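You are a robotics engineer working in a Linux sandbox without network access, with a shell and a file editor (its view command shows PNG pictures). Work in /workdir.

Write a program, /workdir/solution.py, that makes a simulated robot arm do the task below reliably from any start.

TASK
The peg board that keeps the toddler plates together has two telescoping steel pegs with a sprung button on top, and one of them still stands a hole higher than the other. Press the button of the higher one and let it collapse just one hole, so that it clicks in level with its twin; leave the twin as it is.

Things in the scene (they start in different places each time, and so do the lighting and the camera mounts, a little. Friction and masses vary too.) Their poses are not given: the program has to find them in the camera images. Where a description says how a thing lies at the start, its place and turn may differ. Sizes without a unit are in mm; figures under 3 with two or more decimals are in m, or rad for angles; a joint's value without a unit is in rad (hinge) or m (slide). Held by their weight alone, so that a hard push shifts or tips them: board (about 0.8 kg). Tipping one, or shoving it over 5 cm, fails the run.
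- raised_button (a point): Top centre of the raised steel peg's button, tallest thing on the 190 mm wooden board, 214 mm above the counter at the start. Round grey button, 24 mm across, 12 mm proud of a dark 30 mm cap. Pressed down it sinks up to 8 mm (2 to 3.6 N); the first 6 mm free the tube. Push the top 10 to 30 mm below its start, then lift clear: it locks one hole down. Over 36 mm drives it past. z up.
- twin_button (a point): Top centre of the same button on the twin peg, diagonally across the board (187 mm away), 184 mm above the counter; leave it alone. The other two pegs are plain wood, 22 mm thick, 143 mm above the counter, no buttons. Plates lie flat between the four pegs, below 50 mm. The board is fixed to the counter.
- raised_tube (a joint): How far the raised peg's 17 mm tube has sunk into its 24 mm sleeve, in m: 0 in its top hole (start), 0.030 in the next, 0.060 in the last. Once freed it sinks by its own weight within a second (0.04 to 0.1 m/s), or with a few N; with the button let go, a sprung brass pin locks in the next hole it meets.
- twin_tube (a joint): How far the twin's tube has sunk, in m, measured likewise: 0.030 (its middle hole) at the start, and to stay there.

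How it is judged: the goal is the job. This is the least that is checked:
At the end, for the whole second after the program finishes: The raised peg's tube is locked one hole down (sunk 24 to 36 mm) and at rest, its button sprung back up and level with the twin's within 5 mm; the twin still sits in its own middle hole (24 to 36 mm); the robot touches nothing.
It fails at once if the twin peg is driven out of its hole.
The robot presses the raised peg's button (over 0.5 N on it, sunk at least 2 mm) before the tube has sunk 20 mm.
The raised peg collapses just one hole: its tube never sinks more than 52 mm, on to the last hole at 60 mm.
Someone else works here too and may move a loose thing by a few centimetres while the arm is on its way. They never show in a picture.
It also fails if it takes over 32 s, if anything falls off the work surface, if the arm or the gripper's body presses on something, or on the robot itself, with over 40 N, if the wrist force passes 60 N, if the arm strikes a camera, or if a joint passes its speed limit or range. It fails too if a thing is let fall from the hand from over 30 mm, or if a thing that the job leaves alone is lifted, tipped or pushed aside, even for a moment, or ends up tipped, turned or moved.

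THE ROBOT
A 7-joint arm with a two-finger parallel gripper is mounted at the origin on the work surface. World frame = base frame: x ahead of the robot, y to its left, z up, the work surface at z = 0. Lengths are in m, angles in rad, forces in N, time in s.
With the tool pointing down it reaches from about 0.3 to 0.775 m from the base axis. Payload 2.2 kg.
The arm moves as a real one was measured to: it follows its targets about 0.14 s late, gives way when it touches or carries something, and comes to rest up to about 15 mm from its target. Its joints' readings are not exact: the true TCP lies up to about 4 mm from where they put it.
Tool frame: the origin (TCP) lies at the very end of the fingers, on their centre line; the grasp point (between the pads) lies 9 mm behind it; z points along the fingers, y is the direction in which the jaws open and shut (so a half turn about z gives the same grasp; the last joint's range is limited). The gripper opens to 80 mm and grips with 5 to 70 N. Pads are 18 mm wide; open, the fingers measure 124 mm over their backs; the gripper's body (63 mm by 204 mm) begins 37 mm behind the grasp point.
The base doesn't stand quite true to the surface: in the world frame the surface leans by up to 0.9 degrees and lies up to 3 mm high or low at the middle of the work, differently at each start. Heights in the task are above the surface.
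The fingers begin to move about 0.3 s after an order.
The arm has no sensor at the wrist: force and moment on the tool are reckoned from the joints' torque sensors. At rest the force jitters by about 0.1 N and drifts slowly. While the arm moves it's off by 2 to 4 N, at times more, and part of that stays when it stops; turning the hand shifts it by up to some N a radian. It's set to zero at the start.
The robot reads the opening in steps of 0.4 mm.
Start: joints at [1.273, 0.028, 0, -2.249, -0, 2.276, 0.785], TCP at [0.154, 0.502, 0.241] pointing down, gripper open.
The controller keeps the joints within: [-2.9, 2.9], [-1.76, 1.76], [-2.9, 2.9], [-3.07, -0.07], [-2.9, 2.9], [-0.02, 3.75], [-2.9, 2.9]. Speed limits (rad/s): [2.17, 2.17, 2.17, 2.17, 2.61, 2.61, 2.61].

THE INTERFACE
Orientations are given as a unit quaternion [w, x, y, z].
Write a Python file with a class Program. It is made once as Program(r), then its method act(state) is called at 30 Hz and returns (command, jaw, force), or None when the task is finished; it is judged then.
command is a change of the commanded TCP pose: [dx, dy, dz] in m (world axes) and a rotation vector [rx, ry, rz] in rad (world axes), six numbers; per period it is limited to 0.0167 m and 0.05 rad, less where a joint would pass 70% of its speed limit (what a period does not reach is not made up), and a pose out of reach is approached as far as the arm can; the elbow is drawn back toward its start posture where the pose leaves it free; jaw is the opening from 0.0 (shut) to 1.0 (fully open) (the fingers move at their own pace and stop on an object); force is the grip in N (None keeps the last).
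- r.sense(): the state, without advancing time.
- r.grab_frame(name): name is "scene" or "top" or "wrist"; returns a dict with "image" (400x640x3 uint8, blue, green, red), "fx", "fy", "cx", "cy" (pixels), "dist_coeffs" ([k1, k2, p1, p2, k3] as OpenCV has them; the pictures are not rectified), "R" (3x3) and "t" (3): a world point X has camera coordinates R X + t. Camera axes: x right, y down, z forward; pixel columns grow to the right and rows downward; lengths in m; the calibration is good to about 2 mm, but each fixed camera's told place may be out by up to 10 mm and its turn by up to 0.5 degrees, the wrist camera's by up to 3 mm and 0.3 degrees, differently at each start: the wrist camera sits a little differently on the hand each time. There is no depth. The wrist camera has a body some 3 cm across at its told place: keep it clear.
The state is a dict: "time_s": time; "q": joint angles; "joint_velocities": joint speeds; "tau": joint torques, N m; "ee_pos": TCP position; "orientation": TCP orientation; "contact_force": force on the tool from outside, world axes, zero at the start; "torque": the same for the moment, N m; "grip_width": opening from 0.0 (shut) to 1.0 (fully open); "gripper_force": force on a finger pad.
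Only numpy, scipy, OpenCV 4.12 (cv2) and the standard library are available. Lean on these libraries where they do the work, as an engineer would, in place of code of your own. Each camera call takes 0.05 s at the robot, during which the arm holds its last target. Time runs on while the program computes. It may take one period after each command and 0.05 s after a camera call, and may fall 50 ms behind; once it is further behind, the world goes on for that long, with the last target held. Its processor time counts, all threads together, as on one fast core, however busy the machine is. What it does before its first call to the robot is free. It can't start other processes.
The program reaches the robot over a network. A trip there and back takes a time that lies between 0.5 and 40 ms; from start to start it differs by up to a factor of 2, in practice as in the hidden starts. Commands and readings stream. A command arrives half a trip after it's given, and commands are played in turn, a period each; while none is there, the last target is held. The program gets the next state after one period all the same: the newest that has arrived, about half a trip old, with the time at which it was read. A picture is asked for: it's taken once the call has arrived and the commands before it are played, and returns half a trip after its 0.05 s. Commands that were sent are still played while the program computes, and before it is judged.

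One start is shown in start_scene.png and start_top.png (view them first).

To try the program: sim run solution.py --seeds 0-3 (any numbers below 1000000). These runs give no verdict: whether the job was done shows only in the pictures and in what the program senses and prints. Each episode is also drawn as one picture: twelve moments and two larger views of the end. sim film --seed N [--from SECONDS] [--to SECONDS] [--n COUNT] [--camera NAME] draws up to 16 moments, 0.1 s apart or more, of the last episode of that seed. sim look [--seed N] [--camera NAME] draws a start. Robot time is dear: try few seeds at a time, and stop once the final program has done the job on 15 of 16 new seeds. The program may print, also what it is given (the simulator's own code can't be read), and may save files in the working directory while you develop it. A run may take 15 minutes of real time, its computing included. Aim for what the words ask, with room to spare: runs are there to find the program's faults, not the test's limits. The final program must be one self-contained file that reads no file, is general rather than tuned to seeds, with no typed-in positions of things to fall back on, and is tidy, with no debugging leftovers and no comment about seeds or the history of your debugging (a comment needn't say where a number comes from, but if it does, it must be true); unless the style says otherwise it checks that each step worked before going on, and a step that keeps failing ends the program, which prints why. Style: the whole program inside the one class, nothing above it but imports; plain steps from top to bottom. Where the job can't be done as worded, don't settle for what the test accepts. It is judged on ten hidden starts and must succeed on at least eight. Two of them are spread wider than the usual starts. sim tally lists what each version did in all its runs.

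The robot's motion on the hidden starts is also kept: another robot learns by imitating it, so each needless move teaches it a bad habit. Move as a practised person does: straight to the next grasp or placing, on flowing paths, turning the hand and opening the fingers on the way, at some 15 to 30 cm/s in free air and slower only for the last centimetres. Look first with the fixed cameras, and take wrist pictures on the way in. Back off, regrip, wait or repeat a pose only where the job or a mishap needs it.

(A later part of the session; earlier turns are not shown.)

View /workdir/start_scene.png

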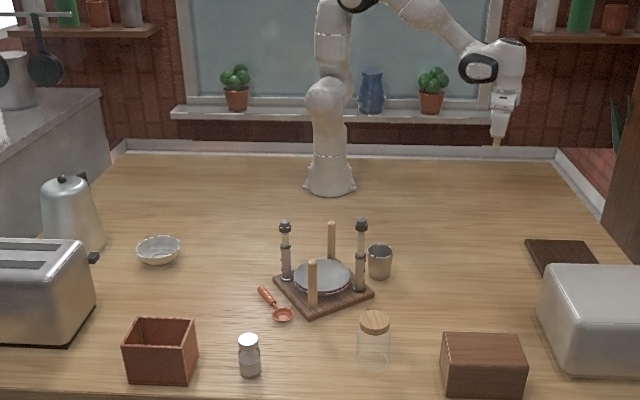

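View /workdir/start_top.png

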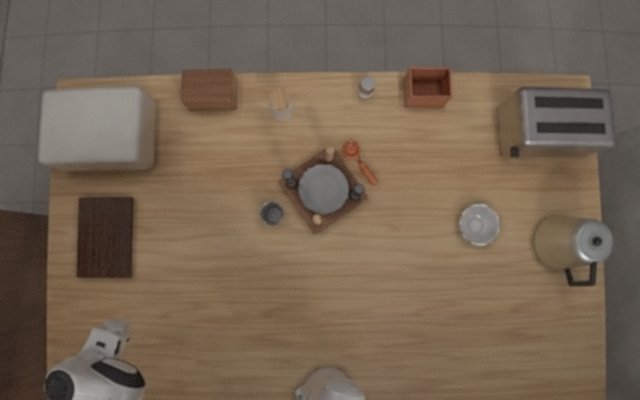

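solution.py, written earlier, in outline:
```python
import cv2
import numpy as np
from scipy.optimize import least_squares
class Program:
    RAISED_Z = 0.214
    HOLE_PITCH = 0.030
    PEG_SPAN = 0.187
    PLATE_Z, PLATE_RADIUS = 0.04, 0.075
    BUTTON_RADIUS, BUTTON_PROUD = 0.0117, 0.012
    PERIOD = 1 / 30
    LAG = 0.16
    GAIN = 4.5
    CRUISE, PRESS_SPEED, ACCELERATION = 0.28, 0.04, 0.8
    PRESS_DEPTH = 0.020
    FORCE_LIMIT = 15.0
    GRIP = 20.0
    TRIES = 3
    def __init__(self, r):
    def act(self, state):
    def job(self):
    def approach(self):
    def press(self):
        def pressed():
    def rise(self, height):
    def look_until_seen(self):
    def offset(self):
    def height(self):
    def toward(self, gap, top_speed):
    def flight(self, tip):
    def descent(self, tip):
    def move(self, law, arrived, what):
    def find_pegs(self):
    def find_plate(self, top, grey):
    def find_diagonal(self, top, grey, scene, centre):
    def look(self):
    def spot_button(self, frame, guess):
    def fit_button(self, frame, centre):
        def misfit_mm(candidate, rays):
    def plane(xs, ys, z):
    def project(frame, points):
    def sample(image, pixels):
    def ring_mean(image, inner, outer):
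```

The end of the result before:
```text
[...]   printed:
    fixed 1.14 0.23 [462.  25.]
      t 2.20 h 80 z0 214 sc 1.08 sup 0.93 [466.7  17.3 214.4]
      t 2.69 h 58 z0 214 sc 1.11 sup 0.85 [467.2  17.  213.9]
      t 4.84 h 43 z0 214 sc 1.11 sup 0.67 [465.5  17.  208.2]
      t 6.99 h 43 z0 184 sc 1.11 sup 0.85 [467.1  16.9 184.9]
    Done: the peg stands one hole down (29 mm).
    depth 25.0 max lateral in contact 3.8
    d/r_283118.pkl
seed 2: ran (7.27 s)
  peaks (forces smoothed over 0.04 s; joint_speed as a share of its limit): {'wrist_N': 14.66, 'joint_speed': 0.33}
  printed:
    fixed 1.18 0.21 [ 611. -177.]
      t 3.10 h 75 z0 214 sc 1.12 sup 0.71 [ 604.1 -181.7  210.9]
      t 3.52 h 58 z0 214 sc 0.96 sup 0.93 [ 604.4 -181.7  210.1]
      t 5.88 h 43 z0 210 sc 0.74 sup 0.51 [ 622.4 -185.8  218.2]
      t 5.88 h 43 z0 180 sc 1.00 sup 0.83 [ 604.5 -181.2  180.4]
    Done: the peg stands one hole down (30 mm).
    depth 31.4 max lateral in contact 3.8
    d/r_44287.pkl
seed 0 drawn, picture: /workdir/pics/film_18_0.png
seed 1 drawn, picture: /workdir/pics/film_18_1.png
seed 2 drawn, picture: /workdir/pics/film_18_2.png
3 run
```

```bash
cd /workdir; cat > lg.py <<'E'
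import pickle,sys,numpy as np
np.set_printoptions(suppress=True,linewidth=160)
log=pickle.load(open(f'd/r_{sys.argv[1]}.pkl','rb'))[0]
for st,c,b in log[::int(sys.argv[4]) if len(sys.argv)>4 else 1]:
    if float(sys.argv[2])<st['time_s']<float(sys.argv[3]) and c is not None: print('%.2f'%st['time_s'],((st['ee_pos']-b)*1e3).round(1),(c[:3]*3e4).round(),st['contact_force'].round(1),st['torque'].round(2),st['orientation'].round(3))
E
python3 lg.py 102553 3 5.4; echo; python3 lg.py 44287 3.5 5.9 2; sim film --seed 0 --from 3.6 --to 5.4 --n 12 --camera wrist
```

View /workdir/pics/film_18_0.png

```text
3.02 [-4.9 21.8 67.2] [   4.  -45. -100.] [ 3.  -4.1 -0.9] [-0.67 -0.49 -0.21] [ 0.002  0.994 -0.111  0.001]
3.05 [-3.1 18.1 65.5] [  2. -39. -97.] [ 5.2 -4.  -0.7] [-0.64 -0.84 -0.29] [ 0.002  0.993 -0.114  0.001]
3.08 [-1.6 14.7 63.4] [  1. -33. -96.] [ 3.6 -4.  -0.1] [-0.63 -0.6  -0.22] [ 0.003  0.993 -0.117  0.001]
3.12 [-0.5 11.5 60.8] [ -1. -26. -97.] [ 3.1 -4.2 -0.2] [-0.65 -0.5  -0.2 ] [ 0.003  0.993 -0.12   0.001]
3.15 [-0.1  9.1 56.5] [  -3.  -17. -120.] [ 2.9 -5.1 -0.4] [-0.81 -0.47 -0.22] [ 0.003  0.992 -0.122  0.001]
3.23 [ 1.1  3.8 48.8] [  -4.  -11. -120.] [ 3.2 -4.9  0.1] [-0.7  -0.59 -0.24] [ 0.004  0.992 -0.127 -0.   ]
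3.27 [ 1.4  2.4 46.1] [  -5.   -7. -120.] [ 2.4 -4.5  0.8] [-0.64 -0.46 -0.21] [ 0.004  0.992 -0.128 -0.001]
3.30 [ 1.9  1.4 43.5] [  -7.   -1. -119.] [ 1.9 -4.2 -0.9] [-0.66 -0.33 -0.18] [ 0.004  0.992 -0.129 -0.002]
3.33 [ 2.5  0.7 41.1] [  -8.    2. -103.] [ 2.4 -4.1  0. ] [-0.61 -0.45 -0.2 ] [ 0.004  0.992 -0.13  -0.002]
3.37 [ 3.2  0.2 38.6] [-11.   2. -98.] [ 2.  -6.   0.1] [-0.93 -0.36 -0.21] [ 0.005  0.991 -0.13  -0.002]
3.40 [ 4.  -0.1 36. ] [-13.   1. -93.] [ 1.6 -4.3  0.7] [-0.63 -0.3  -0.16] [ 0.005  0.991 -0.131 -0.002]
3.43 [ 4.6 -0.2 33.2] [-15.   0. -89.] [ 1.8 -4.7 -0.6] [-0.76 -0.31 -0.18] [ 0.005  0.991 -0.131 -0.002]
3.47 [ 5.  -0.2 30.2] [-15.   0. -84.] [ 1.4 -3.   1.5] [-0.38 -0.3  -0.12] [ 0.005  0.991 -0.131 -0.002]
3.50 [ 5.3 -0.1 27.1] [-16.   0. -77.] [ 2.2 -3.4  0.6] [-0.49 -0.39 -0.15] [ 0.006  0.991 -0.131 -0.002]
3.53 [ 5.4  0.  23.8] [-15.  -0. -71.] [ 2.5 -3.2 -0.3] [-0.51 -0.43 -0.17] [ 0.006  0.991 -0.131 -0.002]
3.57 [ 5.3  0.1 20.5] [-15.  -1. -65.] [ 2.3 -4.7  0. ] [-0.73 -0.43 -0.2 ] [ 0.006  0.991 -0.131 -0.002]
3.60 [ 5.1  0.2 17.3] [-14.  -1. -55.] [ 2.7 -5.2 -1.1] [-0.86 -0.48 -0.24] [ 0.006  0.991 -0.131 -0.003]
3.63 [ 4.7  0.3 14.2] [-12.  -1. -42.] [ 3.5 -5.7 -1. ] [-0.93 -0.63 -0.28] [ 0.007  0.991 -0.131 -0.003]
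3.67 [ 4.3  0.3 11.2] [-11.  -1. -49.] [ 2.6 -4.2  0. ] [-0.63 -0.48 -0.19] [ 0.007  0.991 -0.131 -0.004]
3.70 [3.9 0.3 8.5] [-10.  -1. -44.] [ 3.  -4.  -0.7] [-0.63 -0.53 -0.21] [ 0.007  0.991 -0.132 -0.004]
3.73 [3.4 0.3 6. ] [ -8.  -1. -40.] [ 3.3 -3.8 -1.6] [-0.63 -0.57 -0.22] [ 0.007  0.991 -0.132 -0.004]
3.77 [3.  0.2 3.8] [ -7.  -0. -40.] [ 3.  -4.9 -0.3] [-0.78 -0.55 -0.23] [ 0.007  0.991 -0.132 -0.005]
3.80 [2.5 0.1 1.9] [ -6.  -0. -40.] [ 2.8 -5.1 -0. ] [-0.79 -0.52 -0.23] [ 0.007  0.991 -0.132 -0.005]
3.83 [2.1 0.  0.3] [ -5.   0. -40.] [ 3.1 -5.1  0.2] [-0.78 -0.58 -0.24] [ 0.007  0.991 -0.132 -0.005]
3.87 [ 1.8 -0.1 -1.2] [ -4.   0. -40.] [ 2.3 -5.  -0.1] [-0.77 -0.43 -0.2 ] [ 0.007  0.991 -0.132 -0.005]
3.90 [ 1.6 -0.1 -2.4] [ -4.   1. -40.] [ 2.9 -4.   3.5] [-0.49 -0.57 -0.24] [ 0.007  0.991 -0.132 -0.005]
3.93 [ 1.7 -0.1 -3. ] [ -5.   0. -40.] [ 0.  -3.8  5.7] [-0.53  0.05 -0.17] [ 0.007  0.991 -0.132 -0.004]
3.97 [ 1.7 -0.1 -3.1] [ -5.   0. -40.] [-0.6 -3.1  6.4] [-0.35  0.17 -0.16] [ 0.007  0.991 -0.132 -0.004]
4.00 [ 1.7 -0.1 -3.1] [ -5.   0. -40.] [-0.5 -3.2  6.4] [-0.4   0.14 -0.16] [ 0.006  0.991 -0.132 -0.004]
4.03 [ 1.7 -0.1 -3.1] [ -5.   0. -40.] [-0.3 -2.9  6.5] [-0.33  0.13 -0.15] [ 0.006  0.991 -0.132 -0.004]
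4.07 [ 1.7 -0.1 -3.2] [ -5.   0. -40.] [-0.5 -2.7  7.1] [-0.3   0.16 -0.16] [ 0.006  0.991 -0.132 -0.003]
4.10 [ 1.7 -0.1 -3.4] [ -5.   0. -40.] [-0.5 -2.9  7.7] [-0.32  0.18 -0.16] [ 0.006  0.991 -0.132 -0.003]
4.13 [ 1.7 -0.1 -3.6] [ -5.   0. -40.] [-0.2 -3.5  8.8] [-0.4   0.14 -0.2 ] [ 0.005  0.991 -0.132 -0.002]
4.17 [ 1.6 -0.1 -3.9] [ -5.   0. -40.] [-0.9 -2.5  9.6] [-0.24  0.25 -0.16] [ 0.005  0.991 -0.132 -0.002]
4.20 [ 1.7 -0.1 -4.1] [ -5.   0. -40.] [-1.1 -2.4 10.6] [-0.22  0.33 -0.16] [ 0.005  0.991 -0.132 -0.001]
4.23 [ 1.6 -0.1 -4.3] [ -5.   0. -40.] [-0.8 -2.9 11.5] [-0.3   0.29 -0.2 ] [ 0.005  0.991 -0.132 -0.001]
4.27 [ 1.6 -0.1 -4.5] [ -5.   0. -40.] [-0.8 -3.1 12.1] [-0.33  0.3  -0.22] [ 0.004  0.991 -0.132 -0.   ]
4.30 [ 1.6 -0.1 -4.7] [ -5.   0. -40.] [-1.  -2.9 12.4] [-0.32  0.36 -0.22] [ 0.004  0.991 -0.132  0.   ]
4.33 [ 1.6 -0.1 -4.9] [ -5.   0. -40.] [-2.1 -2.8 13.1] [-0.3   0.57 -0.19] [ 0.004  0.991 -0.132  0.001]
4.37 [ 1.6 -0.1 -5.1] [ -5.   0. -40.] [-2.  -3.3 11.7] [-0.42  0.56 -0.2 ] [ 0.004  0.991 -0.132  0.001]
4.40 [ 1.6 -0.1 -5.5] [ -4.   0. -40.] [-0.1 -4.   9. ] [-0.58  0.16 -0.2 ] [ 0.004  0.991 -0.132  0.002]
4.43 [ 1.6 -0.1 -6.1] [ -4.   0. -40.] [ 0.8 -3.2  9.5] [-0.43 -0.05 -0.2 ] [ 0.004  0.991 -0.132  0.003]
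4.47 [ 1.6 -0.1 -6.8] [ -4.   0. -40.] [ 0.9 -4.2 11.9] [-0.55 -0.08 -0.25] [ 0.004  0.991 -0.132  0.004]
4.50 [ 1.5 -0.1 -7.5] [ -4.   0. -40.] [ 0.1 -4.4 13.9] [-0.56  0.09 -0.24] [ 0.004  0.991 -0.132  0.005]
4.53 [ 1.5 -0.1 -8.1] [ -4.   0. -13.] [-0.5 -4.4 15.3] [-0.54  0.19 -0.24] [ 0.003  0.991 -0.132  0.006]
4.57 [ 1.3  0.  -8.9] [-3.  0. 13.] [ 3.7 -4.9  2.8] [-0.75 -0.64 -0.26] [ 0.003  0.991 -0.133  0.006]
4.60 [  0.7   0.2 -11.1] [-2. -0. 40.] [ 3.4 -4.7  2.5] [-0.73 -0.65 -0.24] [ 0.003  0.991 -0.133  0.006]
4.63 [  0.    0.2 -14.1] [-0. -0. 67.] [ 2.7 -4.4  1.5] [-0.67 -0.55 -0.2 ] [ 0.004  0.991 -0.133  0.005]
4.67 [ -0.6   0.2 -17.4] [ 1. -0. 93.] [ 3.1 -3.9 -0. ] [-0.59 -0.59 -0.2 ] [ 0.004  0.991 -0.133  0.004]
4.70 [ -1.1   0.3 -20.5] [  3.  -1. 120.] [ 3.5 -4.   1.3] [-0.57 -0.71 -0.23] [ 0.005  0.991 -0.133  0.003]
4.73 [ -1.7   0.3 -23.1] [  6.  -1. 146.] [ 3.  -4.4 -0.6] [-0.68 -0.56 -0.23] [ 0.005  0.991 -0.133  0.001]
4.77 [ -2.2   0.4 -25. ] [  9.  -1. 173.] [ 2.8 -4.8 -1.8] [-0.77 -0.48 -0.24] [ 0.006  0.991 -0.133 -0.001]
4.80 [ -2.5   0.5 -26.1] [ 13.  -2. 199.] [ 2.4 -4.5 -1.7] [-0.7  -0.39 -0.21] [ 0.006  0.991 -0.132 -0.002]
4.83 [ -2.5   0.6 -26.2] [ 12.  -2. 200.] [ 2.1 -4.3 -0.9] [-0.7  -0.43 -0.22] [ 0.006  0.991 -0.132 -0.002]
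4.87 [ -2.3   0.6 -25.5] [ 11.  -2. 193.] [ 1.8 -5.1 -1.9] [-0.85 -0.36 -0.21] [ 0.006  0.991 -0.132 -0.003]
4.90 [ -2.    0.6 -24. ] [  9.  -2. 186.] [ 2.  -4.2 -2.7] [-0.71 -0.37 -0.19] [ 0.005  0.991 -0.132 -0.003]
4.93 [ -1.5   0.5 -21.5] [  7.  -2. 180.] [ 2.4 -3.5 -3.5] [-0.63 -0.41 -0.19] [ 0.005  0.991 -0.132 -0.004]
4.97 [ -0.7   0.5 -18.1] [  4.  -2. 170.] [ 1.6 -4.8 -3. ] [-0.83 -0.25 -0.18] [ 0.004  0.991 -0.132 -0.005]
5.00 [  0.2   0.5 -13.7] [  1.  -2. 155.] [ 1.8 -4.6 -3.4] [-0.82 -0.28 -0.18] [ 0.003  0.991 -0.132 -0.006]
5.03 [ 1.2  0.5 -8.5] [ -2.  -1. 137.] [ 3.7 -4.7 -1.1] [-0.75 -0.66 -0.26] [ 0.003  0.991 -0.132 -0.006]
5.07 [ 2.2  0.5 -2.7] [ -5.  -1. 118.] [ 3.  -4.9 -2. ] [-0.82 -0.5  -0.23] [ 0.002  0.991 -0.132 -0.006]
5.10 [3.1 0.5 3.5] [ -7.  -1. 100.] [ 1.9 -4.4 -1.6] [-0.75 -0.31 -0.17] [ 0.001  0.991 -0.132 -0.005]
5.13 [3.9 0.5 9.8] [-9. -2. 82.] [ 3.1 -4.8 -1.4] [-0.8  -0.51 -0.23] [-0.     0.991 -0.132 -0.005]
5.17 [ 4.4  0.5 16. ] [-9. -2. 65.] [ 2.3 -5.6  0.5] [-0.88 -0.42 -0.22] [-0.001  0.991 -0.132 -0.004]
5.20 [ 4.7  0.5 21.9] [-10.  -2.  49.] [ 2.9 -4.4 -1.1] [-0.78 -0.48 -0.22] [-0.002  0.991 -0.132 -0.003]
5.23 [ 4.7  0.6 27.3] [-9. -2. 35.] [ 3.8 -4.1 -0.8] [-0.73 -0.61 -0.25] [-0.003  0.991 -0.132 -0.002]
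5.27 [ 4.6  0.6 32. ] [-8. -2. 24.] [ 3.4 -4.9 -0. ] [-0.82 -0.54 -0.26] [-0.003  0.991 -0.133 -0.001]
5.30 [ 4.3  0.6 36. ] [-7. -2. 14.] [ 4.1 -3.4 -1.5] [-0.64 -0.65 -0.25] [-0.004  0.991 -0.133 -0.001]
5.33 [ 3.8  0.6 39.3] [-5. -2.  7.] [ 2.2 -3.5 -1.8] [-0.67 -0.33 -0.18] [-0.005  0.991 -0.133  0.   ]
5.37 [ 3.3  0.6 41.8] [-3. -2.  2.] [ 2.5 -4.   0.4] [-0.65 -0.43 -0.22] [-0.005  0.991 -0.133  0.001]

3.61 [-0.6  7.2 54.8] [   2.  -23. -120.] [-0.6 -1.6  0.9] [ 0.01 -0.03 -0.01] [ 0.009  0.99  -0.138 -0.003]
3.67 [-0.1  5.  49.4] [  -0.  -12. -120.] [-1.  -1.6  0.1] [ 0.09 -0.09 -0.04] [ 0.009  0.99  -0.139 -0.005]
3.74 [ 0.8  3.7 44.1] [  -4.   -7. -111.] [-2.5 -0.6  1.4] [-0.01 -0.09 -0.16] [ 0.009  0.99  -0.14  -0.005]
3.81 [ 2.   2.7 38.6] [ -7.  -7. -99.] [-2.3 -0.5  2.1] [-0.05 -0.08 -0.15] [ 0.009  0.99  -0.141 -0.005]
3.88 [ 3.4  2.  32.5] [-11.  -5. -87.] [-1.1 -1.7  1.1] [ 0.08 -0.06 -0.04] [ 0.01   0.99  -0.141 -0.005]
3.94 [ 4.6  1.4 26. ] [-14.  -3. -75.] [-1.3 -0.7  0.7] [ 0.07 -0.11 -0.09] [ 0.01   0.99  -0.141 -0.005]
4.01 [ 5.2  0.8 19.3] [-15.  -1. -58.] [-0.6 -1.4  0.7] [ 0.08 -0.08 -0.02] [ 0.01   0.99  -0.141 -0.005]
4.08 [ 5.3  0.3 12.9] [-15.  -0. -27.] [ 0.5 -0.8  1.7] [-0.02  0.01  0.04] [ 0.01   0.99  -0.141 -0.006]
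4.14 [ 4.9 -0.   7.4] [-13.   0. -44.] [-1.3 -2.1  0.8] [ 0.07 -0.07 -0.04] [ 0.01   0.99  -0.141 -0.006]
4.21 [ 4.3 -0.2  3. ] [-11.   1. -40.] [-2.4 -0.1  1.4] [-0.05 -0.11 -0.16] [ 0.009  0.99  -0.142 -0.006]
4.28 [ 3.6 -0.1 -0.1] [ -9.   0. -40.] [ 0.4 -1.2  3. ] [ 0.06 -0.15  0.  ] [ 0.008  0.99  -0.142 -0.006]
4.34 [ 3.8 -0.2 -1.2] [-11.   0. -40.] [-2.1 -0.1  7.4] [0.26 0.6  0.08] [ 0.007  0.99  -0.142 -0.005]
4.41 [ 3.8 -0.1 -1.5] [-11.   0. -40.] [-1.6  0.3  8.9] [0.21 0.74 0.15] [ 0.006  0.99  -0.142 -0.005]
4.47 [ 3.8 -0.1 -1.8] [-11.   0. -40.] [-2.4  0.8 10.2] [0.24 0.86 0.12] [ 0.005  0.99  -0.143 -0.005]
4.54 [ 3.8 -0.1 -2.2] [-11.   0. -40.] [-3.7  0.8 12.4] [0.2  0.9  0.04] [ 0.004  0.99  -0.143 -0.004]
4.61 [ 3.7 -0.1 -2.6] [-10.   0. -40.] [-3.6  0.9 13.2] [0.25 0.9  0.06] [ 0.003  0.99  -0.143 -0.003]
4.67 [ 3.7 -0.1 -2.9] [-10.   0. -40.] [-3.8  0.3 14.3] [0.27 0.9  0.06] [ 0.001  0.99  -0.143 -0.002]
4.74 [ 3.7 -0.1 -3.2] [-10.   0. -40.] [-3.4  0.5 15.2] [0.27 0.92 0.1 ] [ 0.     0.99  -0.144 -0.   ]
4.81 [ 3.6 -0.1 -3.5] [-10.   0. -40.] [-3.3  0.4 15.5] [0.32 0.91 0.12] [-0.001  0.99  -0.144  0.001]
4.88 [ 3.6 -0.  -4.6] [-10.  -0. -40.] [-1.2 -1.  13. ] [0.19 0.43 0.09] [-0.001  0.99  -0.144  0.003]
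4.94 [ 3.6 -0.  -6.4] [-10.   0. -40.] [-2.5 -0.9 11.9] [0.27 0.41 0.05] [-0.002  0.99  -0.144  0.005]
5.01 [  2.    0.5 -11.1] [ -3.  -2. -29.] [ 0.5 -0.3  1.5] [ 0.   -0.28 -0.06] [-0.003  0.989 -0.144  0.004]
5.08 [ -0.    1.1 -18.7] [ 1. -3. 12.] [ 0.5 -1.4  2.3] [-0.03 -0.25 -0.02] [-0.003  0.989 -0.145  0.004]
5.14 [ -1.7   1.4 -25.9] [ 2. -2. 66.] [-0.3 -2.1  2.1] [ 0.04 -0.26 -0.02] [-0.003  0.99  -0.144  0.002]
5.21 [ -2.5   1.6 -30.6] [  3.  -1. 119.] [-0.3 -1.7  2.3] [-0.03 -0.6  -0.15] [-0.003  0.99  -0.144  0.001]
5.28 [ -2.4   1.5 -31.3] [  5.  -1. 172.] [-1.9 -0.9  2.7] [ 0.14 -0.12 -0.1 ] [-0.002  0.99  -0.143  0.001]
5.34 [ -2.3   1.3 -30.1] [  6.  -0. 200.] [-2.1 -1.3  0.2] [ 0.04 -0.1  -0.11] [-0.002  0.99  -0.142  0.001]
5.41 [ -2.6   0.9 -26.8] [  7.   1. 192.] [-2.1 -0.6 -0.5] [ 0.02 -0.05 -0.11] [-0.001  0.99  -0.14   0.   ]
5.47 [ -2.4   0.6 -19.6] [  6.   2. 174.] [-1.4 -1.6 -2.3] [ 0.18 -0.09 -0.04] [-0.001  0.99  -0.138 -0.001]
5.54 [-1.7  0.4 -8.7] [  4.   2. 136.] [-1.8 -1.6 -1.1] [ 0.12 -0.11 -0.09] [-0.002  0.991 -0.137 -0.001]
5.61 [-0.9  0.4  4.5] [ 1.  2. 95.] [-0.8 -1.2 -1.4] [ 0.17 -0.12 -0.04] [-0.002  0.991 -0.136 -0.001]
5.67 [-0.3  0.6 17.8] [ 0.  1. 59.] [-0.7 -1.9  0.2] [ 0.14 -0.08 -0.01] [-0.003  0.991 -0.136  0.   ]
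5.74 [-0.2  0.8 29.4] [ 1.  0. 29.] [-1.1 -1.6  0.2] [ 0.16 -0.1  -0.04] [-0.003  0.991 -0.136  0.002]
5.81 [-0.5  1.1 38.1] [ 2. -0.  9.] [-1.8 -1.3  0.5] [ 0.15 -0.11 -0.09] [-0.004  0.991 -0.136  0.003]
picture: /workdir/pics/part_0_0.png
```

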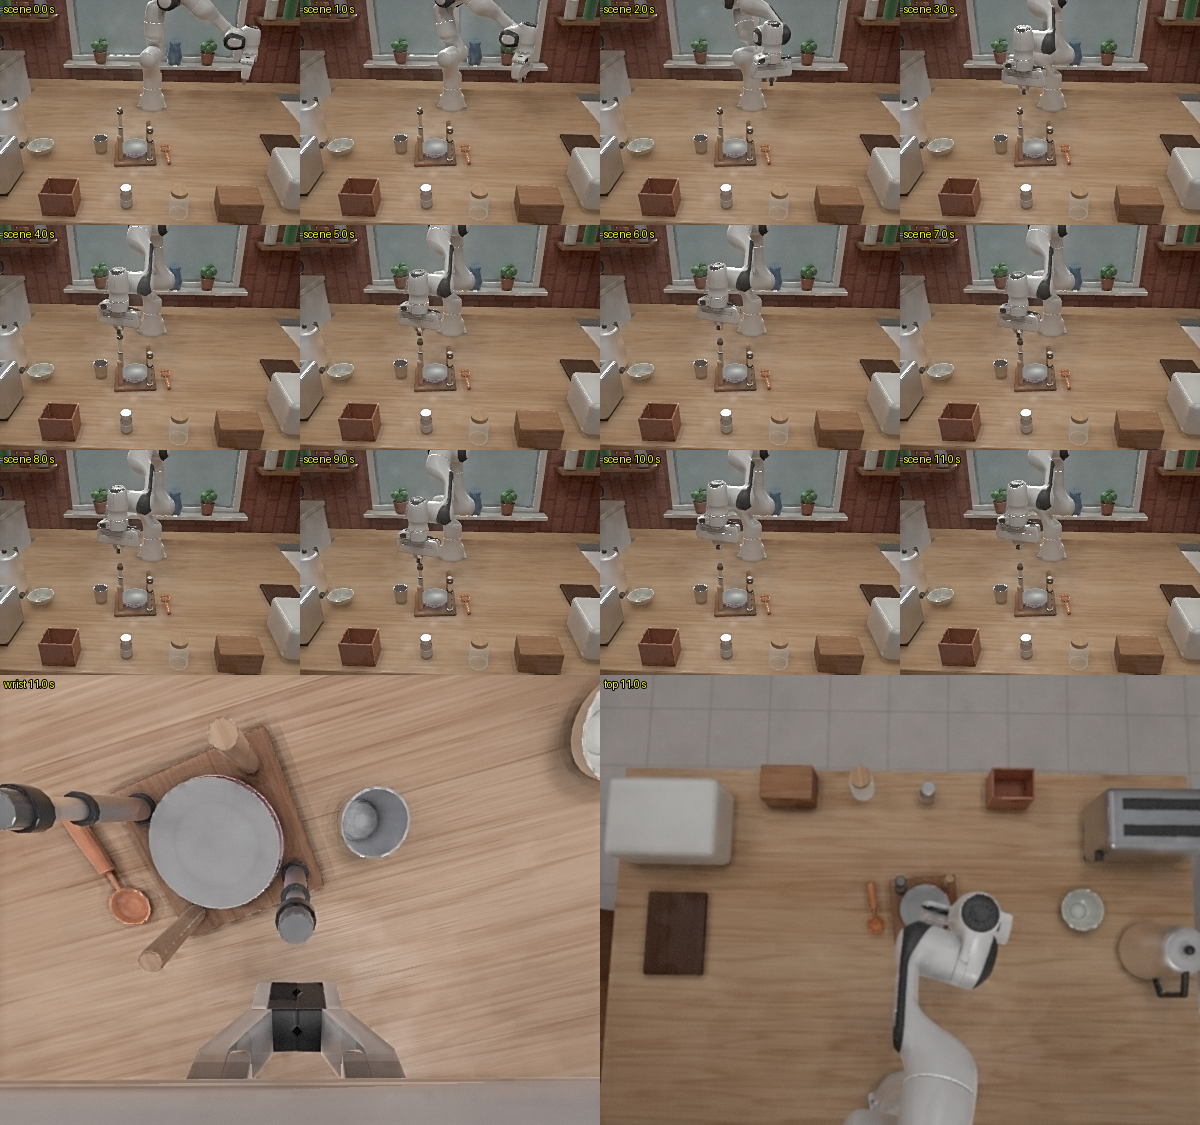

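View /workdir/pics/part_0_0.png

```bash
cd /workdir; python3 lg.py 283118 3.2 7 | cut -c1-75; cat > crop.py <<'E'
import pickle,cv2,numpy as np,sys
from solution import Program as P
rows=[]
for k in sys.argv[1:]:
    log,fr,*_=pickle.load(open(f'd/r_{k}.pkl','rb')); r=[]; last=None
    for f,g,st in fr:
        if f is last: continue
        last=f; u,v=P.project(f,g[None]-[0,0,.015])[0].astype(int)
        r.append(cv2.resize(cv2.getRectSubPix(f['image'],(90,90),(float(u),float(v))),None,fx=4,fy=4,interpolation=cv2.INTER_CUBIC))
    r=(r+[r[0]*0]*5)[:5]; rows.append(np.hstack(r))
cv2.imwrite('m.png',cv2.convertScaleAbs(np.vstack(rows),alpha=1.3))
E
python3 crop.py 102553 283118 44287
```

View /workdir/m.png

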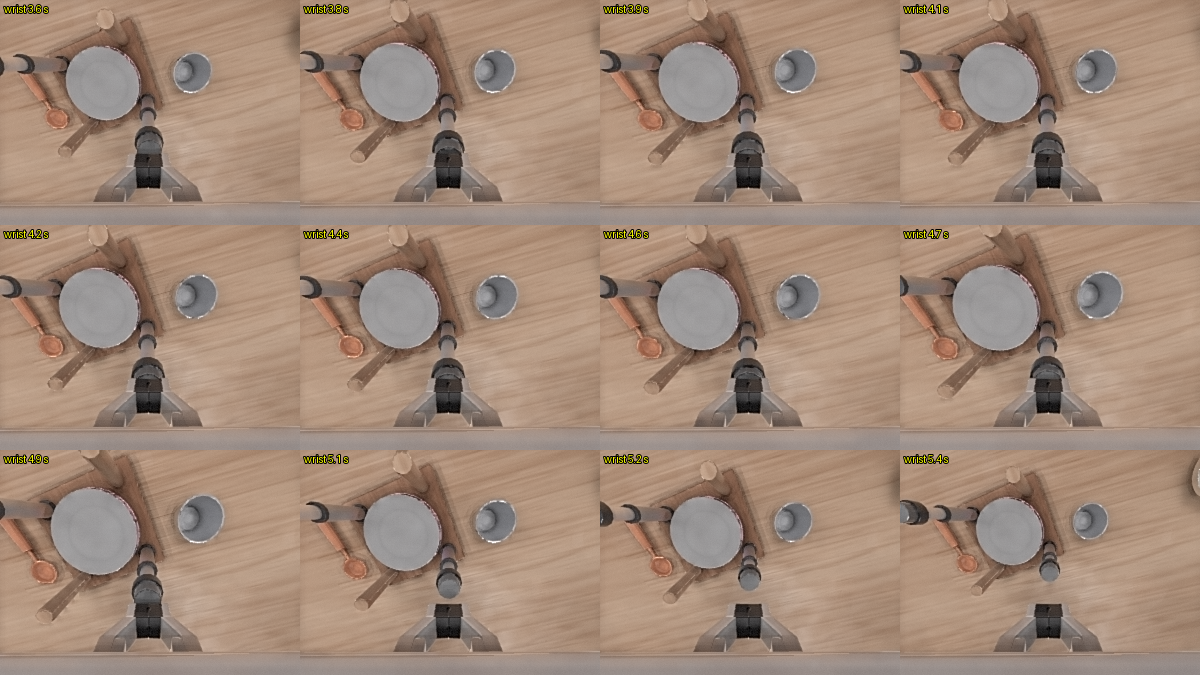

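```text
3.21 [ 4.7  1.2 12.8] [-13.  -3. -34.] [-1.8  0.2  0.9] [ 0.04 -0.09 -0.03]
3.24 [ 4.4  1.1 10.1] [-11.  -3. -48.] [-2.3  1.2 -0.7] [0.1  0.07 0.04] [ 
3.27 [4.  0.9 7.5] [-10.  -2. -43.] [-2.6  0.8  0.5] [ 0.06 -0.02  0.01] [ 
3.31 [3.6 0.8 5.3] [ -9.  -2. -40.] [-3.6  0.9  0.4] [ 0.07 -0.   -0.01] [ 
3.34 [3.2 0.7 3.3] [ -8.  -1. -40.] [-3.8  1.2  0.1] [0.09 0.02 0.01] [ 0.0
3.38 [2.8 0.5 1.5] [ -7.  -1. -40.] [-3.1  1.6  0.7] [ 0.09 -0.02  0.08] [ 
3.41 [2.4 0.4 0. ] [ -6.  -1. -40.] [-2.9  1.   1.3] [ 0.06 -0.07  0.02] [ 
3.44 [ 2.1  0.3 -1.4] [ -5.  -1. -40.] [-3.3  1.   2.4] [ 0.09 -0.06  0.  ]
3.48 [ 2.1  0.3 -2.2] [ -6.  -1. -40.] [-4.2  1.1  6.7] [0.03 0.33 0.07] [ 
3.51 [ 2.1  0.3 -2.5] [ -6.  -1. -40.] [-4.3  1.4  6.5] [0.05 0.45 0.08] [ 
3.54 [ 2.1  0.3 -2.5] [ -6.  -1. -40.] [-4.2  1.6  6.1] [0.09 0.57 0.11] [ 
3.58 [ 2.1  0.3 -2.5] [ -6.  -1. -40.] [-4.1  1.7  6.8] [0.08 0.57 0.13] [ 
3.61 [ 2.1  0.3 -2.6] [ -6.  -1. -40.] [-4.1  1.7  6.8] [0.08 0.57 0.13] [ 
3.64 [ 2.1  0.3 -2.8] [ -6.  -1. -40.] [-4.2  1.2  7.3] [0.07 0.62 0.08] [ 
3.67 [ 2.1  0.3 -3. ] [ -6.  -1. -40.] [-5.1  1.2  8.3] [0.06 0.69 0.09] [ 
3.71 [ 2.1  0.3 -3.2] [ -6.  -1. -40.] [-5.2  1.5  8.6] [0.08 0.8  0.11] [ 
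3.74 [ 2.   0.3 -3.4] [ -6.  -1. -40.] [-5.6  1.6  9.6] [0.08 0.89 0.12] [ 
3.77 [ 2.   0.3 -3.6] [ -6.  -1. -40.] [-6.3  2.  10. ] [0.08 1.02 0.15] [0
3.81 [ 2.   0.3 -3.8] [ -6.  -1. -40.] [-7.1  2.2 10.9] [0.08 1.08 0.16] [0
3.84 [ 2.   0.3 -4.1] [ -6.  -1. -40.] [-7.4  2.  11.9] [0.06 1.15 0.15] [0
3.88 [ 2.   0.3 -4.3] [ -6.  -1. -40.] [-7.8  1.8 13.2] [0.04 1.18 0.13] [0
3.91 [ 2.   0.3 -4.5] [ -5.  -1. -13.] [-8.1  1.5 14.8] [0.01 1.2  0.11] [0
3.94 [ 2.   0.3 -4.7] [-4. -1. 13.] [-5.2  1.5 11.4] [0.   0.67 0.12] [0.00
3.98 [ 1.9  0.3 -5.2] [-3. -0. 40.] [-5.1  1.3 10. ] [0.05 0.48 0.06] [0.00
4.01 [ 1.9  0.3 -5.8] [-2. -0. 67.] [-5.2  1.4 10.1] [0.08 0.42 0.06] [0.00
4.04 [ 1.9  0.3 -6.3] [-1. -0. 93.] [-5.1  1.8 10.1] [0.11 0.42 0.09] [0.00
4.08 [ 1.9  0.3 -6.5] [ -0.  -0. 120.] [-5.   1.9  9.4] [0.08 0.42 0.11] [0
4.11 [ 1.9  0.3 -6.5] [  0.   0. 147.] [-4.4  2.2  8.2] [0.13 0.43 0.12] [0
4.14 [ 1.9  0.3 -6.4] [  1.   0. 167.] [-4.2  2.1  7.1] [0.12 0.32 0.11] [0
4.17 [ 1.9  0.3 -6.4] [  0.   0. 152.] [-4.2  2.   6.6] [0.11 0.32 0.11] [0
4.21 [ 2.   0.3 -6.3] [  0.   0. 143.] [-3.9  1.8  4.8] [0.13 0.26 0.09] [0
4.24 [ 2.   0.3 -5.9] [  0.  -0. 138.] [-2.9  1.9  2.8] [0.12 0.05 0.08] [0
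4.28 [ 1.9  0.3 -5.3] [  0.   0. 136.] [-2.1  1.9  0.5] [ 0.14 -0.16  0.07]
4.31 [ 1.6  0.3 -4.5] [  2.   0. 138.] [-2.9  1.9 -1.2] [0.12 0.12 0.11] [0
4.34 [ 1.1  0.3 -3.6] [  4.   0. 135.] [-4.5  1.9 -2. ] [0.13 0.22 0.06] [0
4.38 [ 0.7  0.3 -2.1] [  5.   0. 130.] [-4.1  1.2 -2.4] [0.11 0.23 0.02] [0
4.41 [ 0.5  0.4 -0. ] [  5.  -0. 122.] [-3.3  1.1 -2. ] [0.1  0.18 0.03] [ 
4.44 [0.4 0.5 2.7] [  5.  -1. 112.] [-2.7 -0.  -2.1] [ 0.09  0.18 -0.06] [ 
4.47 [0.5 0.6 6. ] [  4.  -1. 101.] [-3.4 -0.5 -1.8] [ 0.07  0.17 -0.11] [ 
4.51 [0.8 0.7 9.8] [ 3. -1. 89.] [-2.6 -0.1 -2.4] [ 0.1   0.21 -0.07] [ 0.0
4.54 [ 1.1  0.8 13.9] [ 2. -2. 76.] [-2.9  1.  -1.8] [0.11 0.18 0.02] [ 0.0
4.58 [ 1.4  0.9 18.2] [ 1. -2. 64.] [-1.8  1.1 -0.4] [0.1  0.05 0.04] [ 0.0
4.61 [ 1.7  1.  22.5] [ 0. -2. 52.] [-3.5  0.4  0.8] [ 0.05 -0.   -0.05] [ 
4.64 [ 2.   1.  26.6] [-0. -2. 41.] [-2.7  0.1  0.4] [ 0.06  0.03 -0.05] [ 
4.67 [ 2.1  1.  30.4] [-1. -2. 31.] [-2.7  1.4 -0.2] [0.11 0.08 0.06] [ 0.0
4.71 [ 2.1  0.9 33.9] [-1. -2. 22.] [-2.1  1.4 -1.8] [0.14 0.21 0.08] [ 0.0
4.74 [ 2.1  0.9 36.9] [-0. -1. 15.] [-2.2  1.4 -0.4] [0.11 0.12 0.07] [ 0.0
4.78 [ 2.   0.8 39.4] [ 0. -1.  9.] [-2.6  1.5  1.1] [0.08 0.01 0.07] [ 0.0
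4.81 [ 1.9  0.7 41.4] [ 1. -1.  5.] [-1.9  1.4  0.5] [0.07 0.04 0.08] [ 0. 
4.84 [ 3.5  0.7 42.9] [ -3.  -1. -22.] [-1.9  0.7  1.1] [ 0.06 -0.01  0.02]
4.92 [ 3.1  0.4 44.9] [ -5.  -1. -48.] [-3.  -0.   0.1] [ 0.05  0.1  -0.06]
4.96 [ 3.   0.4 45.1] [ -8.  -1. -75.] [-2.7 -0.2 -0.2] [ 0.05  0.11 -0.07]
4.99 [ 3.   0.3 45.1] [ -10.   -1. -101.] [-2.7 -0.4 -0.8] [ 0.04  0.1  -0.
5.03 [ 3.   0.3 45.1] [ -10.   -1. -120.] [-2.3 -0.1 -0. ] [ 0.05  0.06 -0.
5.06 [ 2.9  0.2 45.1] [  -8.   -0. -120.] [-2.3  0.   0.1] [ 0.05  0.05 -0.
5.09 [ 2.6  0.2 44.8] [  -7.   -0. -117.] [-2.1  0.2  0.8] [ 0.05 -0.02 -0.
5.12 [ 2.1  0.1 44.1] [  -4.   -0. -112.] [-1.7  1.   1.7] [ 0.04 -0.06  0.
5.16 [ 1.5  0.1 42.9] [  -2.   -0. -108.] [-2.4  1.3  2.4] [ 0.05 -0.1   0.
5.19 [ 0.9  0.  41.2] [  -1.    0. -105.] [-2.4  0.9  2.1] [ 0.04 -0.05  0.
5.22 [ 0.3 -0.1 39. ] [   1.    0. -101.] [-2.   1.9  1.6] [ 0.09 -0.03  0.
5.26 [-0.3 -0.1 36.3] [  2.   1. -95.] [-2.7  1.5  1.1] [0.08 0.   0.06] [ 
5.29 [-0.8 -0.2 33.1] [  4.   1. -89.] [-3.1  0.3  1.3] [ 0.04 -0.02 -0.03]
5.33 [-1.2 -0.3 29.7] [  5.   1. -82.] [-2.9  1.7  1.5] [ 0.07 -0.03  0.09]
5.36 [-1.6 -0.4 26.2] [  6.   1. -75.] [-2.8 -0.1  0.9] [ 0.04 -0.   -0.06]
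5.39 [-1.9 -0.5 22.5] [  6.   2. -68.] [-2.5  0.3  1.2] [ 0.04 -0.06 -0.02]
5.42 [-2.2 -0.6 19. ] [  7.   2. -61.] [-3.5  0.2  0.8] [ 0.03  0.01 -0.06]
5.46 [-2.3 -0.6 15.5] [  7.   2. -55.] [-3.1  0.5  0.8] [ 0.04 -0.03 -0.02]
5.49 [-2.3 -0.7 12.2] [  6.   2. -49.] [-3.1  1.   0.2] [0.07 0.02 0.02] [ 
5.53 [-2.2 -0.7  9.2] [  6.   2. -44.] [-2.6  1.3  0.7] [ 0.08 -0.04  0.06]
5.56 [-2.  -0.7  6.4] [  5.   2. -40.] [-2.8  0.9  0.5] [ 0.07 -0.01  0.01]
5.59 [-1.8 -0.7  4. ] [  4.   2. -40.] [-4.4  1.   0.6] [ 0.07  0.02 -0.01]
5.62 [-1.5 -0.7  1.8] [  3.   2. -40.] [-4.7  0.6  0.6] [ 0.05  0.03 -0.05]
5.66 [-1.2 -0.7 -0.2] [  2.   2. -40.] [-3.8  1.1  0.5] [0.08 0.02 0.01] [ 
5.69 [-0.8 -0.6 -1.8] [  1.   2. -40.] [-3.3  1.   0.8] [ 0.07 -0.03  0.02]
5.72 [-0.5 -0.5 -3.3] [  1.   1. -40.] [-3.1  0.7  1.1] [ 0.06 -0.06 -0.01]
5.76 [-0.2 -0.5 -4.7] [ -0.   1. -40.] [-4.9 -0.4  4.4] [-0.07  0.43 -0.04]
5.79 [-0.3 -0.5 -5.7] [  1.   1. -40.] [-6.  -0.4  7.3] [-0.02  0.63 -0.06]
5.83 [-0.3 -0.5 -6. ] [  1.   1. -40.] [-6.4 -0.8  7.3] [-0.05  0.78 -0.07]
5.86 [-0.3 -0.5 -6. ] [  1.   1. -40.] [-6.8 -0.8  7.1] [-0.03  0.83 -0.09]
5.89 [-0.3 -0.5 -6.1] [  1.   1. -40.] [-6.4 -0.5  6.4] [-0.04  0.71 -0.06]
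5.92 [-0.3 -0.5 -6.2] [  1.   1. -40.] [-6.8  0.   6.8] [-0.03  0.73 -0.01]
5.96 [-0.3 -0.5 -6.4] [  1.   1. -40.] [-7.  -0.2  6.8] [-0.03  0.75 -0.04]
5.99 [-0.3 -0.5 -6.9] [  1.   1. -40.] [-5.   0.   2.8] [ 0.02  0.08 -0.07]
6.03 [-0.2 -0.4 -7.9] [  0.   1. -40.] [-3.1 -0.1  1.4] [ 0.03 -0.   -0.07]
6.06 [-0.1 -0.3 -9.5] [  0.   1. -37.] [-1.9  0.7  1.4] [ 0.06 -0.05  0.03]
6.09 [ -0.1  -0.3 -11.4] [  0.   1. -29.] [-2.4  1.1  1.1] [ 0.07 -0.03  0.
6.12 [ -0.1  -0.1 -13.5] [  0.   0. -21.] [-3.3  1.   0.4] [0.08 0.04 0.02]
6.16 [ -0.1  -0.1 -15.7] [  0.  -0. -14.] [-4.1  1.   0.1] [ 0.09  0.07 -0.
6.19 [ -0.1   0.1 -17.9] [ 1. -0. -8.] [-3.9  0.9 -0.1] [ 0.08  0.07 -0.01]
6.22 [ -0.1   0.1 -19.9] [ 0. -0. 19.] [-3.8  1.3  0.4] [0.09 0.03 0.02] [ 
6.26 [ -0.1   0.2 -21.7] [ 0. -0. 45.] [-3.9  1.6  0.4] [0.09 0.01 0.05] [ 
6.29 [  0.    0.2 -23.1] [ 0. -0. 72.] [-4.2  1.7 -0.2] [0.12 0.06 0.05] [ 
6.33 [ -0.    0.2 -24.3] [ 0. -0. 99.] [-3.9  1.7 -0.1] [0.11 0.03 0.06] [ 
6.36 [ -0.1   0.2 -24.9] [ -0.  -0. 125.] [-3.9  1.1 -0.3] [0.09 0.03 0.01]
6.39 [ -0.1   0.2 -25. ] [ -0.  -0. 152.] [-4.5  0.9  0.1] [ 0.08  0.07 -0.
6.42 [  0.1   0.2 -24.8] [ -0.  -0. 179.] [-4.1  1.4 -0.2] [0.1  0.08 0.02]
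6.46 [  0.5   0.2 -24.4] [ -2.  -0. 200.] [-3.6  1.  -0.8] [0.1  0.07 0.01]
6.49 [  0.9   0.1 -23.5] [ -4.  -0. 193.] [-2.1  0.1 -1.4] [ 0.07  0.06 -0.
6.53 [  1.3   0.1 -21.8] [ -5.   0. 185.] [-2.4  0.4 -1.5] [ 0.09  0.06 -0.
6.56 [  1.7   0.1 -19.3] [ -6.  -0. 176.] [-2.   2.5 -2.6] [0.16 0.13 0.16]
6.59 [  2.2   0.2 -15.7] [ -8.  -0. 160.] [-2.3  0.3 -2. ] [ 0.09  0.09 -0.
6.62 [  2.7   0.2 -11.3] [ -9.  -0. 146.] [-2.2  0.2 -0.6] [ 0.06 -0.01 -0.
6.66 [ 3.2  0.3 -6.1] [-11.  -1. 130.] [-3.3  1.3 -1.2] [0.11 0.09 0.05] [ 
6.69 [ 3.8  0.4 -0.3] [-12.  -1. 112.] [-3.   0.8 -0.8] [ 0.09  0.06 -0.  ]
6.72 [4.2 0.5 5.8] [-13.  -1.  94.] [-1.5  0.2 -1.5] [ 0.11  0.11 -0.01] [ 
6.76 [ 4.4  0.5 12. ] [-13.  -1.  76.] [-2.6 -0.6 -0.1] [ 0.06  0.04 -0.12]
6.79 [ 4.4  0.6 18.1] [-13.  -2.  59.] [-1.7  1.  -1.2] [0.11 0.12 0.04] [ 
6.83 [ 4.3  0.7 23.7] [-12.  -2.  44.] [-3.1  2.  -0.5] [0.14 0.14 0.09] [ 
6.86 [ 3.9  0.7 28.9] [-10.  -2.  31.] [-1.2  1.1  0. ] [0.1  0.06 0.05] [ 
6.89 [ 3.4  0.7 33.4] [-9. -2. 20.] [-2.9  0.4 -0.1] [ 0.09  0.12 -0.02] [ 
6.92 [ 2.8  0.7 37.2] [-7. -1. 12.] [-0.9  1.1 -0.1] [0.1  0.08 0.07] [ 0.0
6.96 [ 2.1  0.6 40.3] [-4. -1.  5.] [-1.7  1.   1. ] [0.08 0.   0.05] [ 0.0
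```

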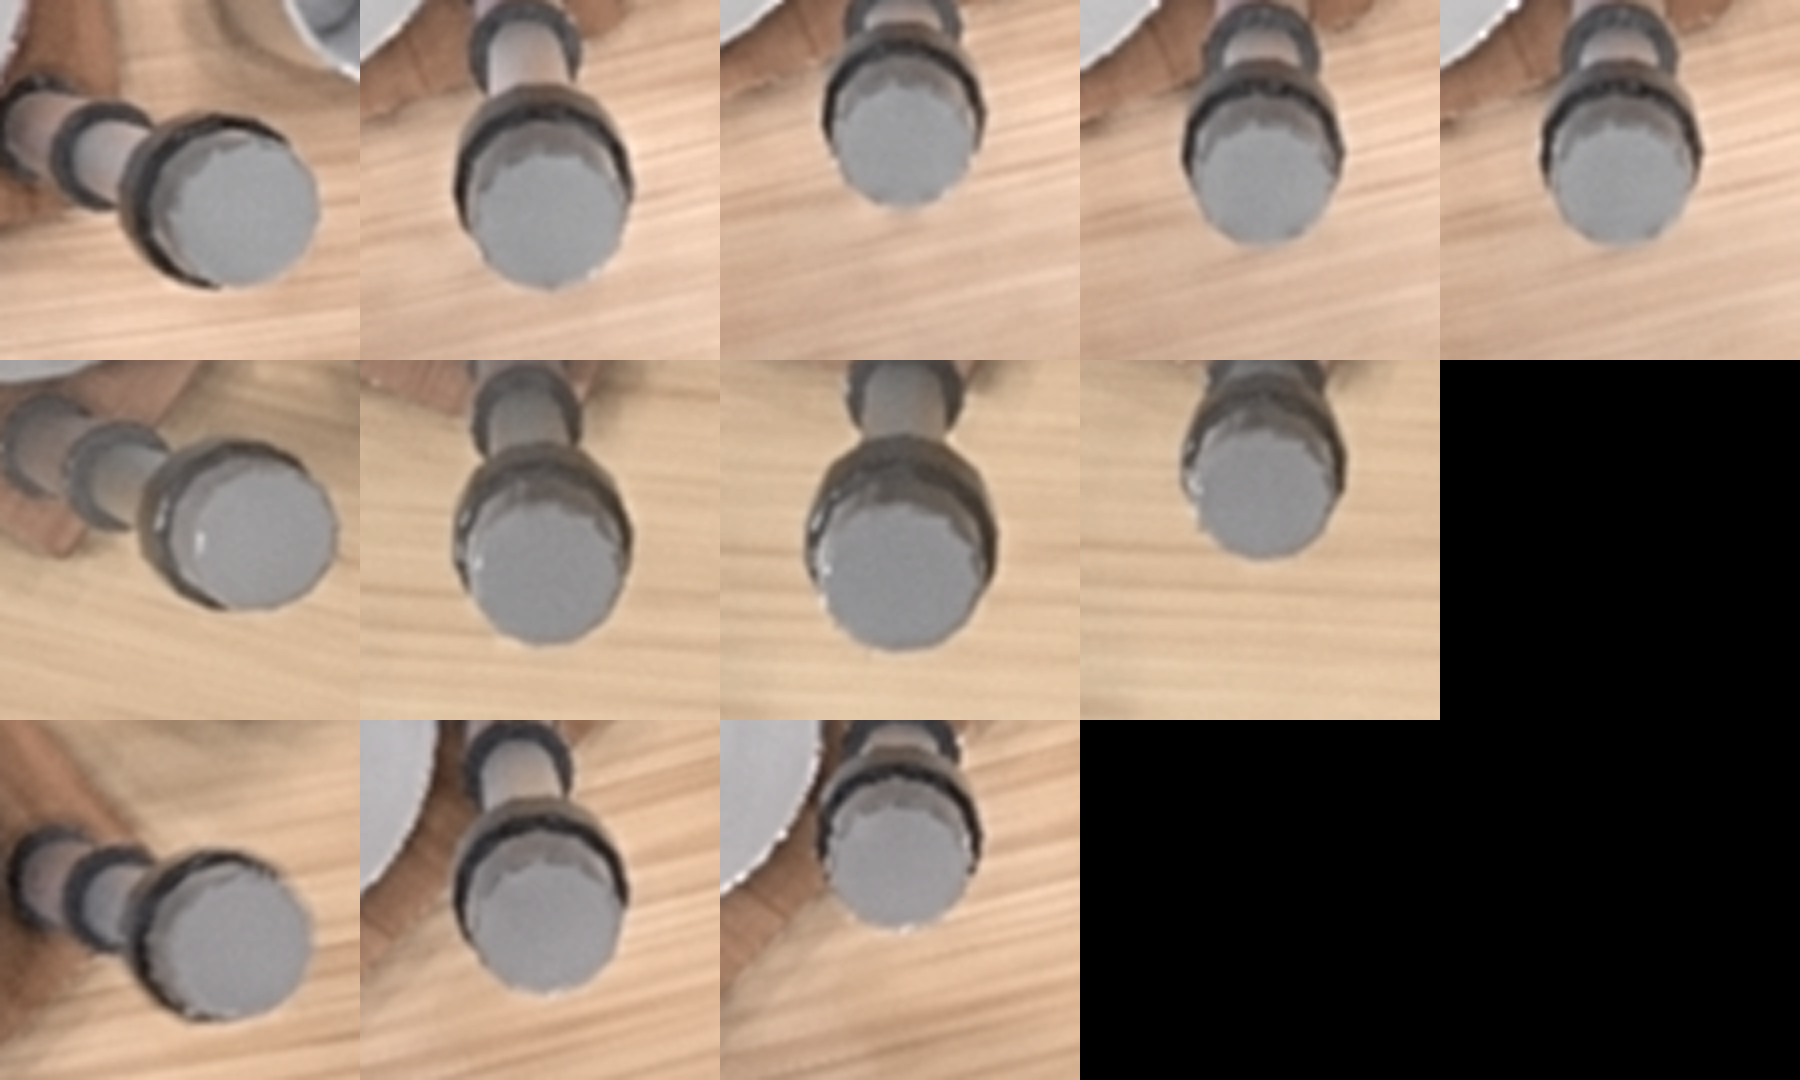

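```bash
cd /workdir; sim film --seed 2 --from 4.3 --to 5.1 --n 4 --camera wrist; python3 -c "
import cv2,pickle,numpy as np
print(cv2.imread('pics/part_2_0.png').shape)
log=pickle.load(open('d/r_44287.pkl','rb'))[0]
np.set_printoptions(suppress=True,linewidth=200)
for st,c,b in log:
  if 4.15<st['time_s']<5.1: print('%.2f'%st['time_s'],((st['ee_pos']-b)*1e3).round(2),st['contact_force'].round(1),round(st['grip_width'],3),round(st['gripper_force'],1),st['joint_velocities'].round(3)[[1,3,5]])
"; ls pics
```

```text
picture: /workdir/pics/part_1_2.png
film_15_0.png
film_15_7.png
film_15_8.png
film_18_0.png
film_18_1.png
film_18_2.png
look_1.png
look_2.png
look_3.png
look_4.png
look_5.png
look_6.png
look_7.png
look_8.png
look_9.png
part_0_0.png
part_1_2.png
[ WARN:0@0.050] global loadsave.cpp:275 findDecoder imread_('pics/part_2_0.png'): can't open/read file: check file path/integrity
Traceback (most recent call last):
  File "<string>", line 3, in <module>
    print(cv2.imread('pics/part_2_0.png').shape)
          ^^^^^^^^^^^^^^^^^^^^^^^^^^^^^^^^^^^^^
AttributeError: 'NoneType' object has no attribute 'shape'
```

View /workdir/pics/part_1_2.png

```bash
cd /workdir; python3 -c "
import cv2,pickle,numpy as np
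log=pickle.load(open('d/r_44287.pkl','rb'))[0]
np.set_printoptions(suppress=True,linewidth=200)
for st,c,b in log:
  if 4.15<st['time_s']<5.1: print('%.2f'%st['time_s'],((st['ee_pos']-b)*1e3).round(2),st['contact_force'].round(1),round(st['grip_width'],3),round(st['gripper_force'],1),st['joint_velocities'].round(3)[[1,3,5]])
"
```

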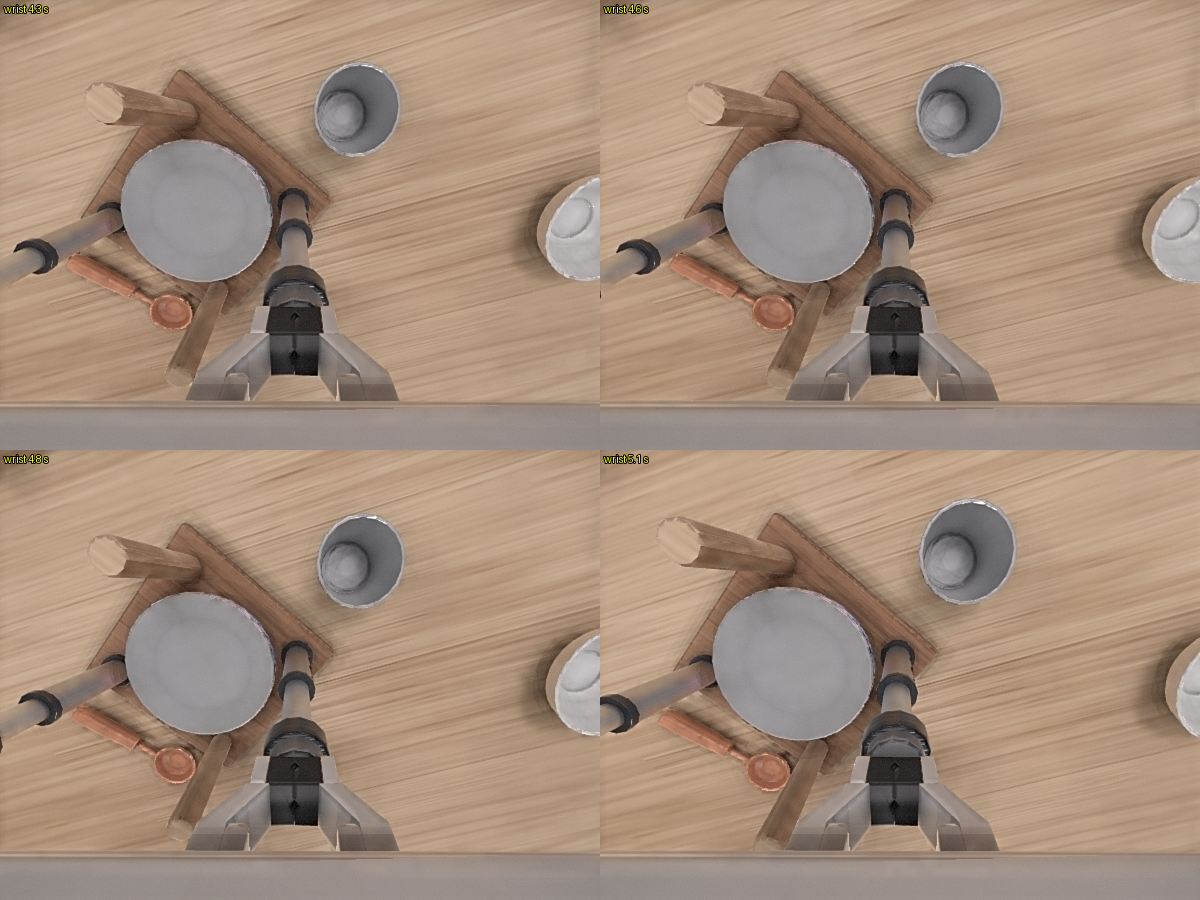

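```text
4.17 [ 4.62 -0.1   5.05] [-2.  -1.7  0.9] 0.004 0.0 [ 0.053 -0.078  0.133]
4.21 [ 4.3  -0.15  3.05] [-2.4 -0.1  1.4] 0.004 0.0 [ 0.036 -0.079  0.122]
4.24 [ 3.97 -0.16  1.34] [-1.4 -0.5  1.3] 0.004 0.0 [ 0.023 -0.078  0.113]
4.28 [ 3.64 -0.14 -0.13] [ 0.4 -1.2  3. ] 0.004 1.5 [ 0.01  -0.073  0.135]
4.31 [ 3.75 -0.17 -0.94] [-2.2 -0.4  6.4] 0.004 2.9 [-0.005 -0.031  0.076]
4.34 [ 3.77 -0.16 -1.23] [-2.1 -0.1  7.4] 0.004 3.3 [-0.002  0.     0.002]
4.38 [ 3.75 -0.17 -1.38] [-1.8  0.   8.2] 0.004 3.4 [-0.006  0.001  0.003]
4.41 [ 3.77 -0.15 -1.49] [-1.6  0.3  8.9] 0.004 3.6 [-0.004 -0.     0.004]
4.44 [ 3.77 -0.15 -1.64] [-2.4  0.8  9.7] 0.004 3.8 [-0.003 -0.     0.006]
4.47 [ 3.76 -0.15 -1.83] [-2.4  0.8 10.2] 0.004 4.2 [-0.004 -0.006  0.015]
4.51 [ 3.76 -0.13 -2.03] [-3.5  1.1 10.8] 0.004 4.6 [-0.007 -0.014  0.027]
4.54 [ 3.75 -0.13 -2.23] [-3.7  0.8 12.4] 0.004 5.0 [-0.012 -0.023  0.039]
4.58 [ 3.74 -0.12 -2.4 ] [-3.7  1.4 13.3] 0.004 5.3 [-0.019 -0.03   0.049]
4.61 [ 3.73 -0.11 -2.55] [-3.6  0.9 13.2] 0.004 5.6 [-0.023 -0.038  0.059]
4.64 [ 3.71 -0.11 -2.7 ] [-3.6  0.7 13.8] 0.004 5.8 [-0.025 -0.043  0.067]
4.67 [ 3.7  -0.1  -2.86] [-3.8  0.3 14.3] 0.004 6.1 [-0.026 -0.047  0.073]
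4.71 [ 3.69 -0.09 -3.01] [-3.5  0.1 14.9] 0.004 6.4 [-0.027 -0.049  0.077]
4.74 [ 3.67 -0.09 -3.17] [-3.4  0.5 15.2] 0.004 6.7 [-0.027 -0.05   0.08 ]
4.78 [ 3.66 -0.09 -3.32] [-3.1  0.3 15.2] 0.004 7.0 [-0.028 -0.051  0.08 ]
4.81 [ 3.64 -0.07 -3.47] [-3.3  0.4 15.5] 0.004 7.2 [-0.027 -0.052  0.08 ]
4.84 [ 3.61 -0.05 -3.81] [-2.1  0.  12.9] 0.004 5.4 [-0.01  -0.062  0.108]
4.88 [ 3.6  -0.03 -4.58] [-1.2 -1.  13. ] 0.004 5.9 [ 0.    -0.08   0.142]
4.91 [ 3.6  -0.03 -5.54] [-3.  -0.5 14.7] 0.004 6.9 [-0.001 -0.077  0.145]
4.94 [ 3.58 -0.04 -6.36] [-2.5 -0.9 11.9] 0.004 4.6 [ 0.002 -0.07   0.108]
4.97 [ 3.05  0.21 -8.07] [ 0.2 -1.3  2.9] 0.004 0.2 [ 0.034 -0.149  0.156]
5.01 [  2.     0.55 -11.15] [ 0.5 -0.3  1.5] 0.004 0.6 [ 0.061 -0.187  0.226]
5.04 [  0.95   0.84 -14.85] [-0.4 -1.9  2.3] 0.004 0.7 [ 0.084 -0.185  0.249]
5.08 [ -0.04   1.08 -18.71] [ 0.5 -1.4  2.3] 0.004 0.6 [ 0.1   -0.164  0.236]
```

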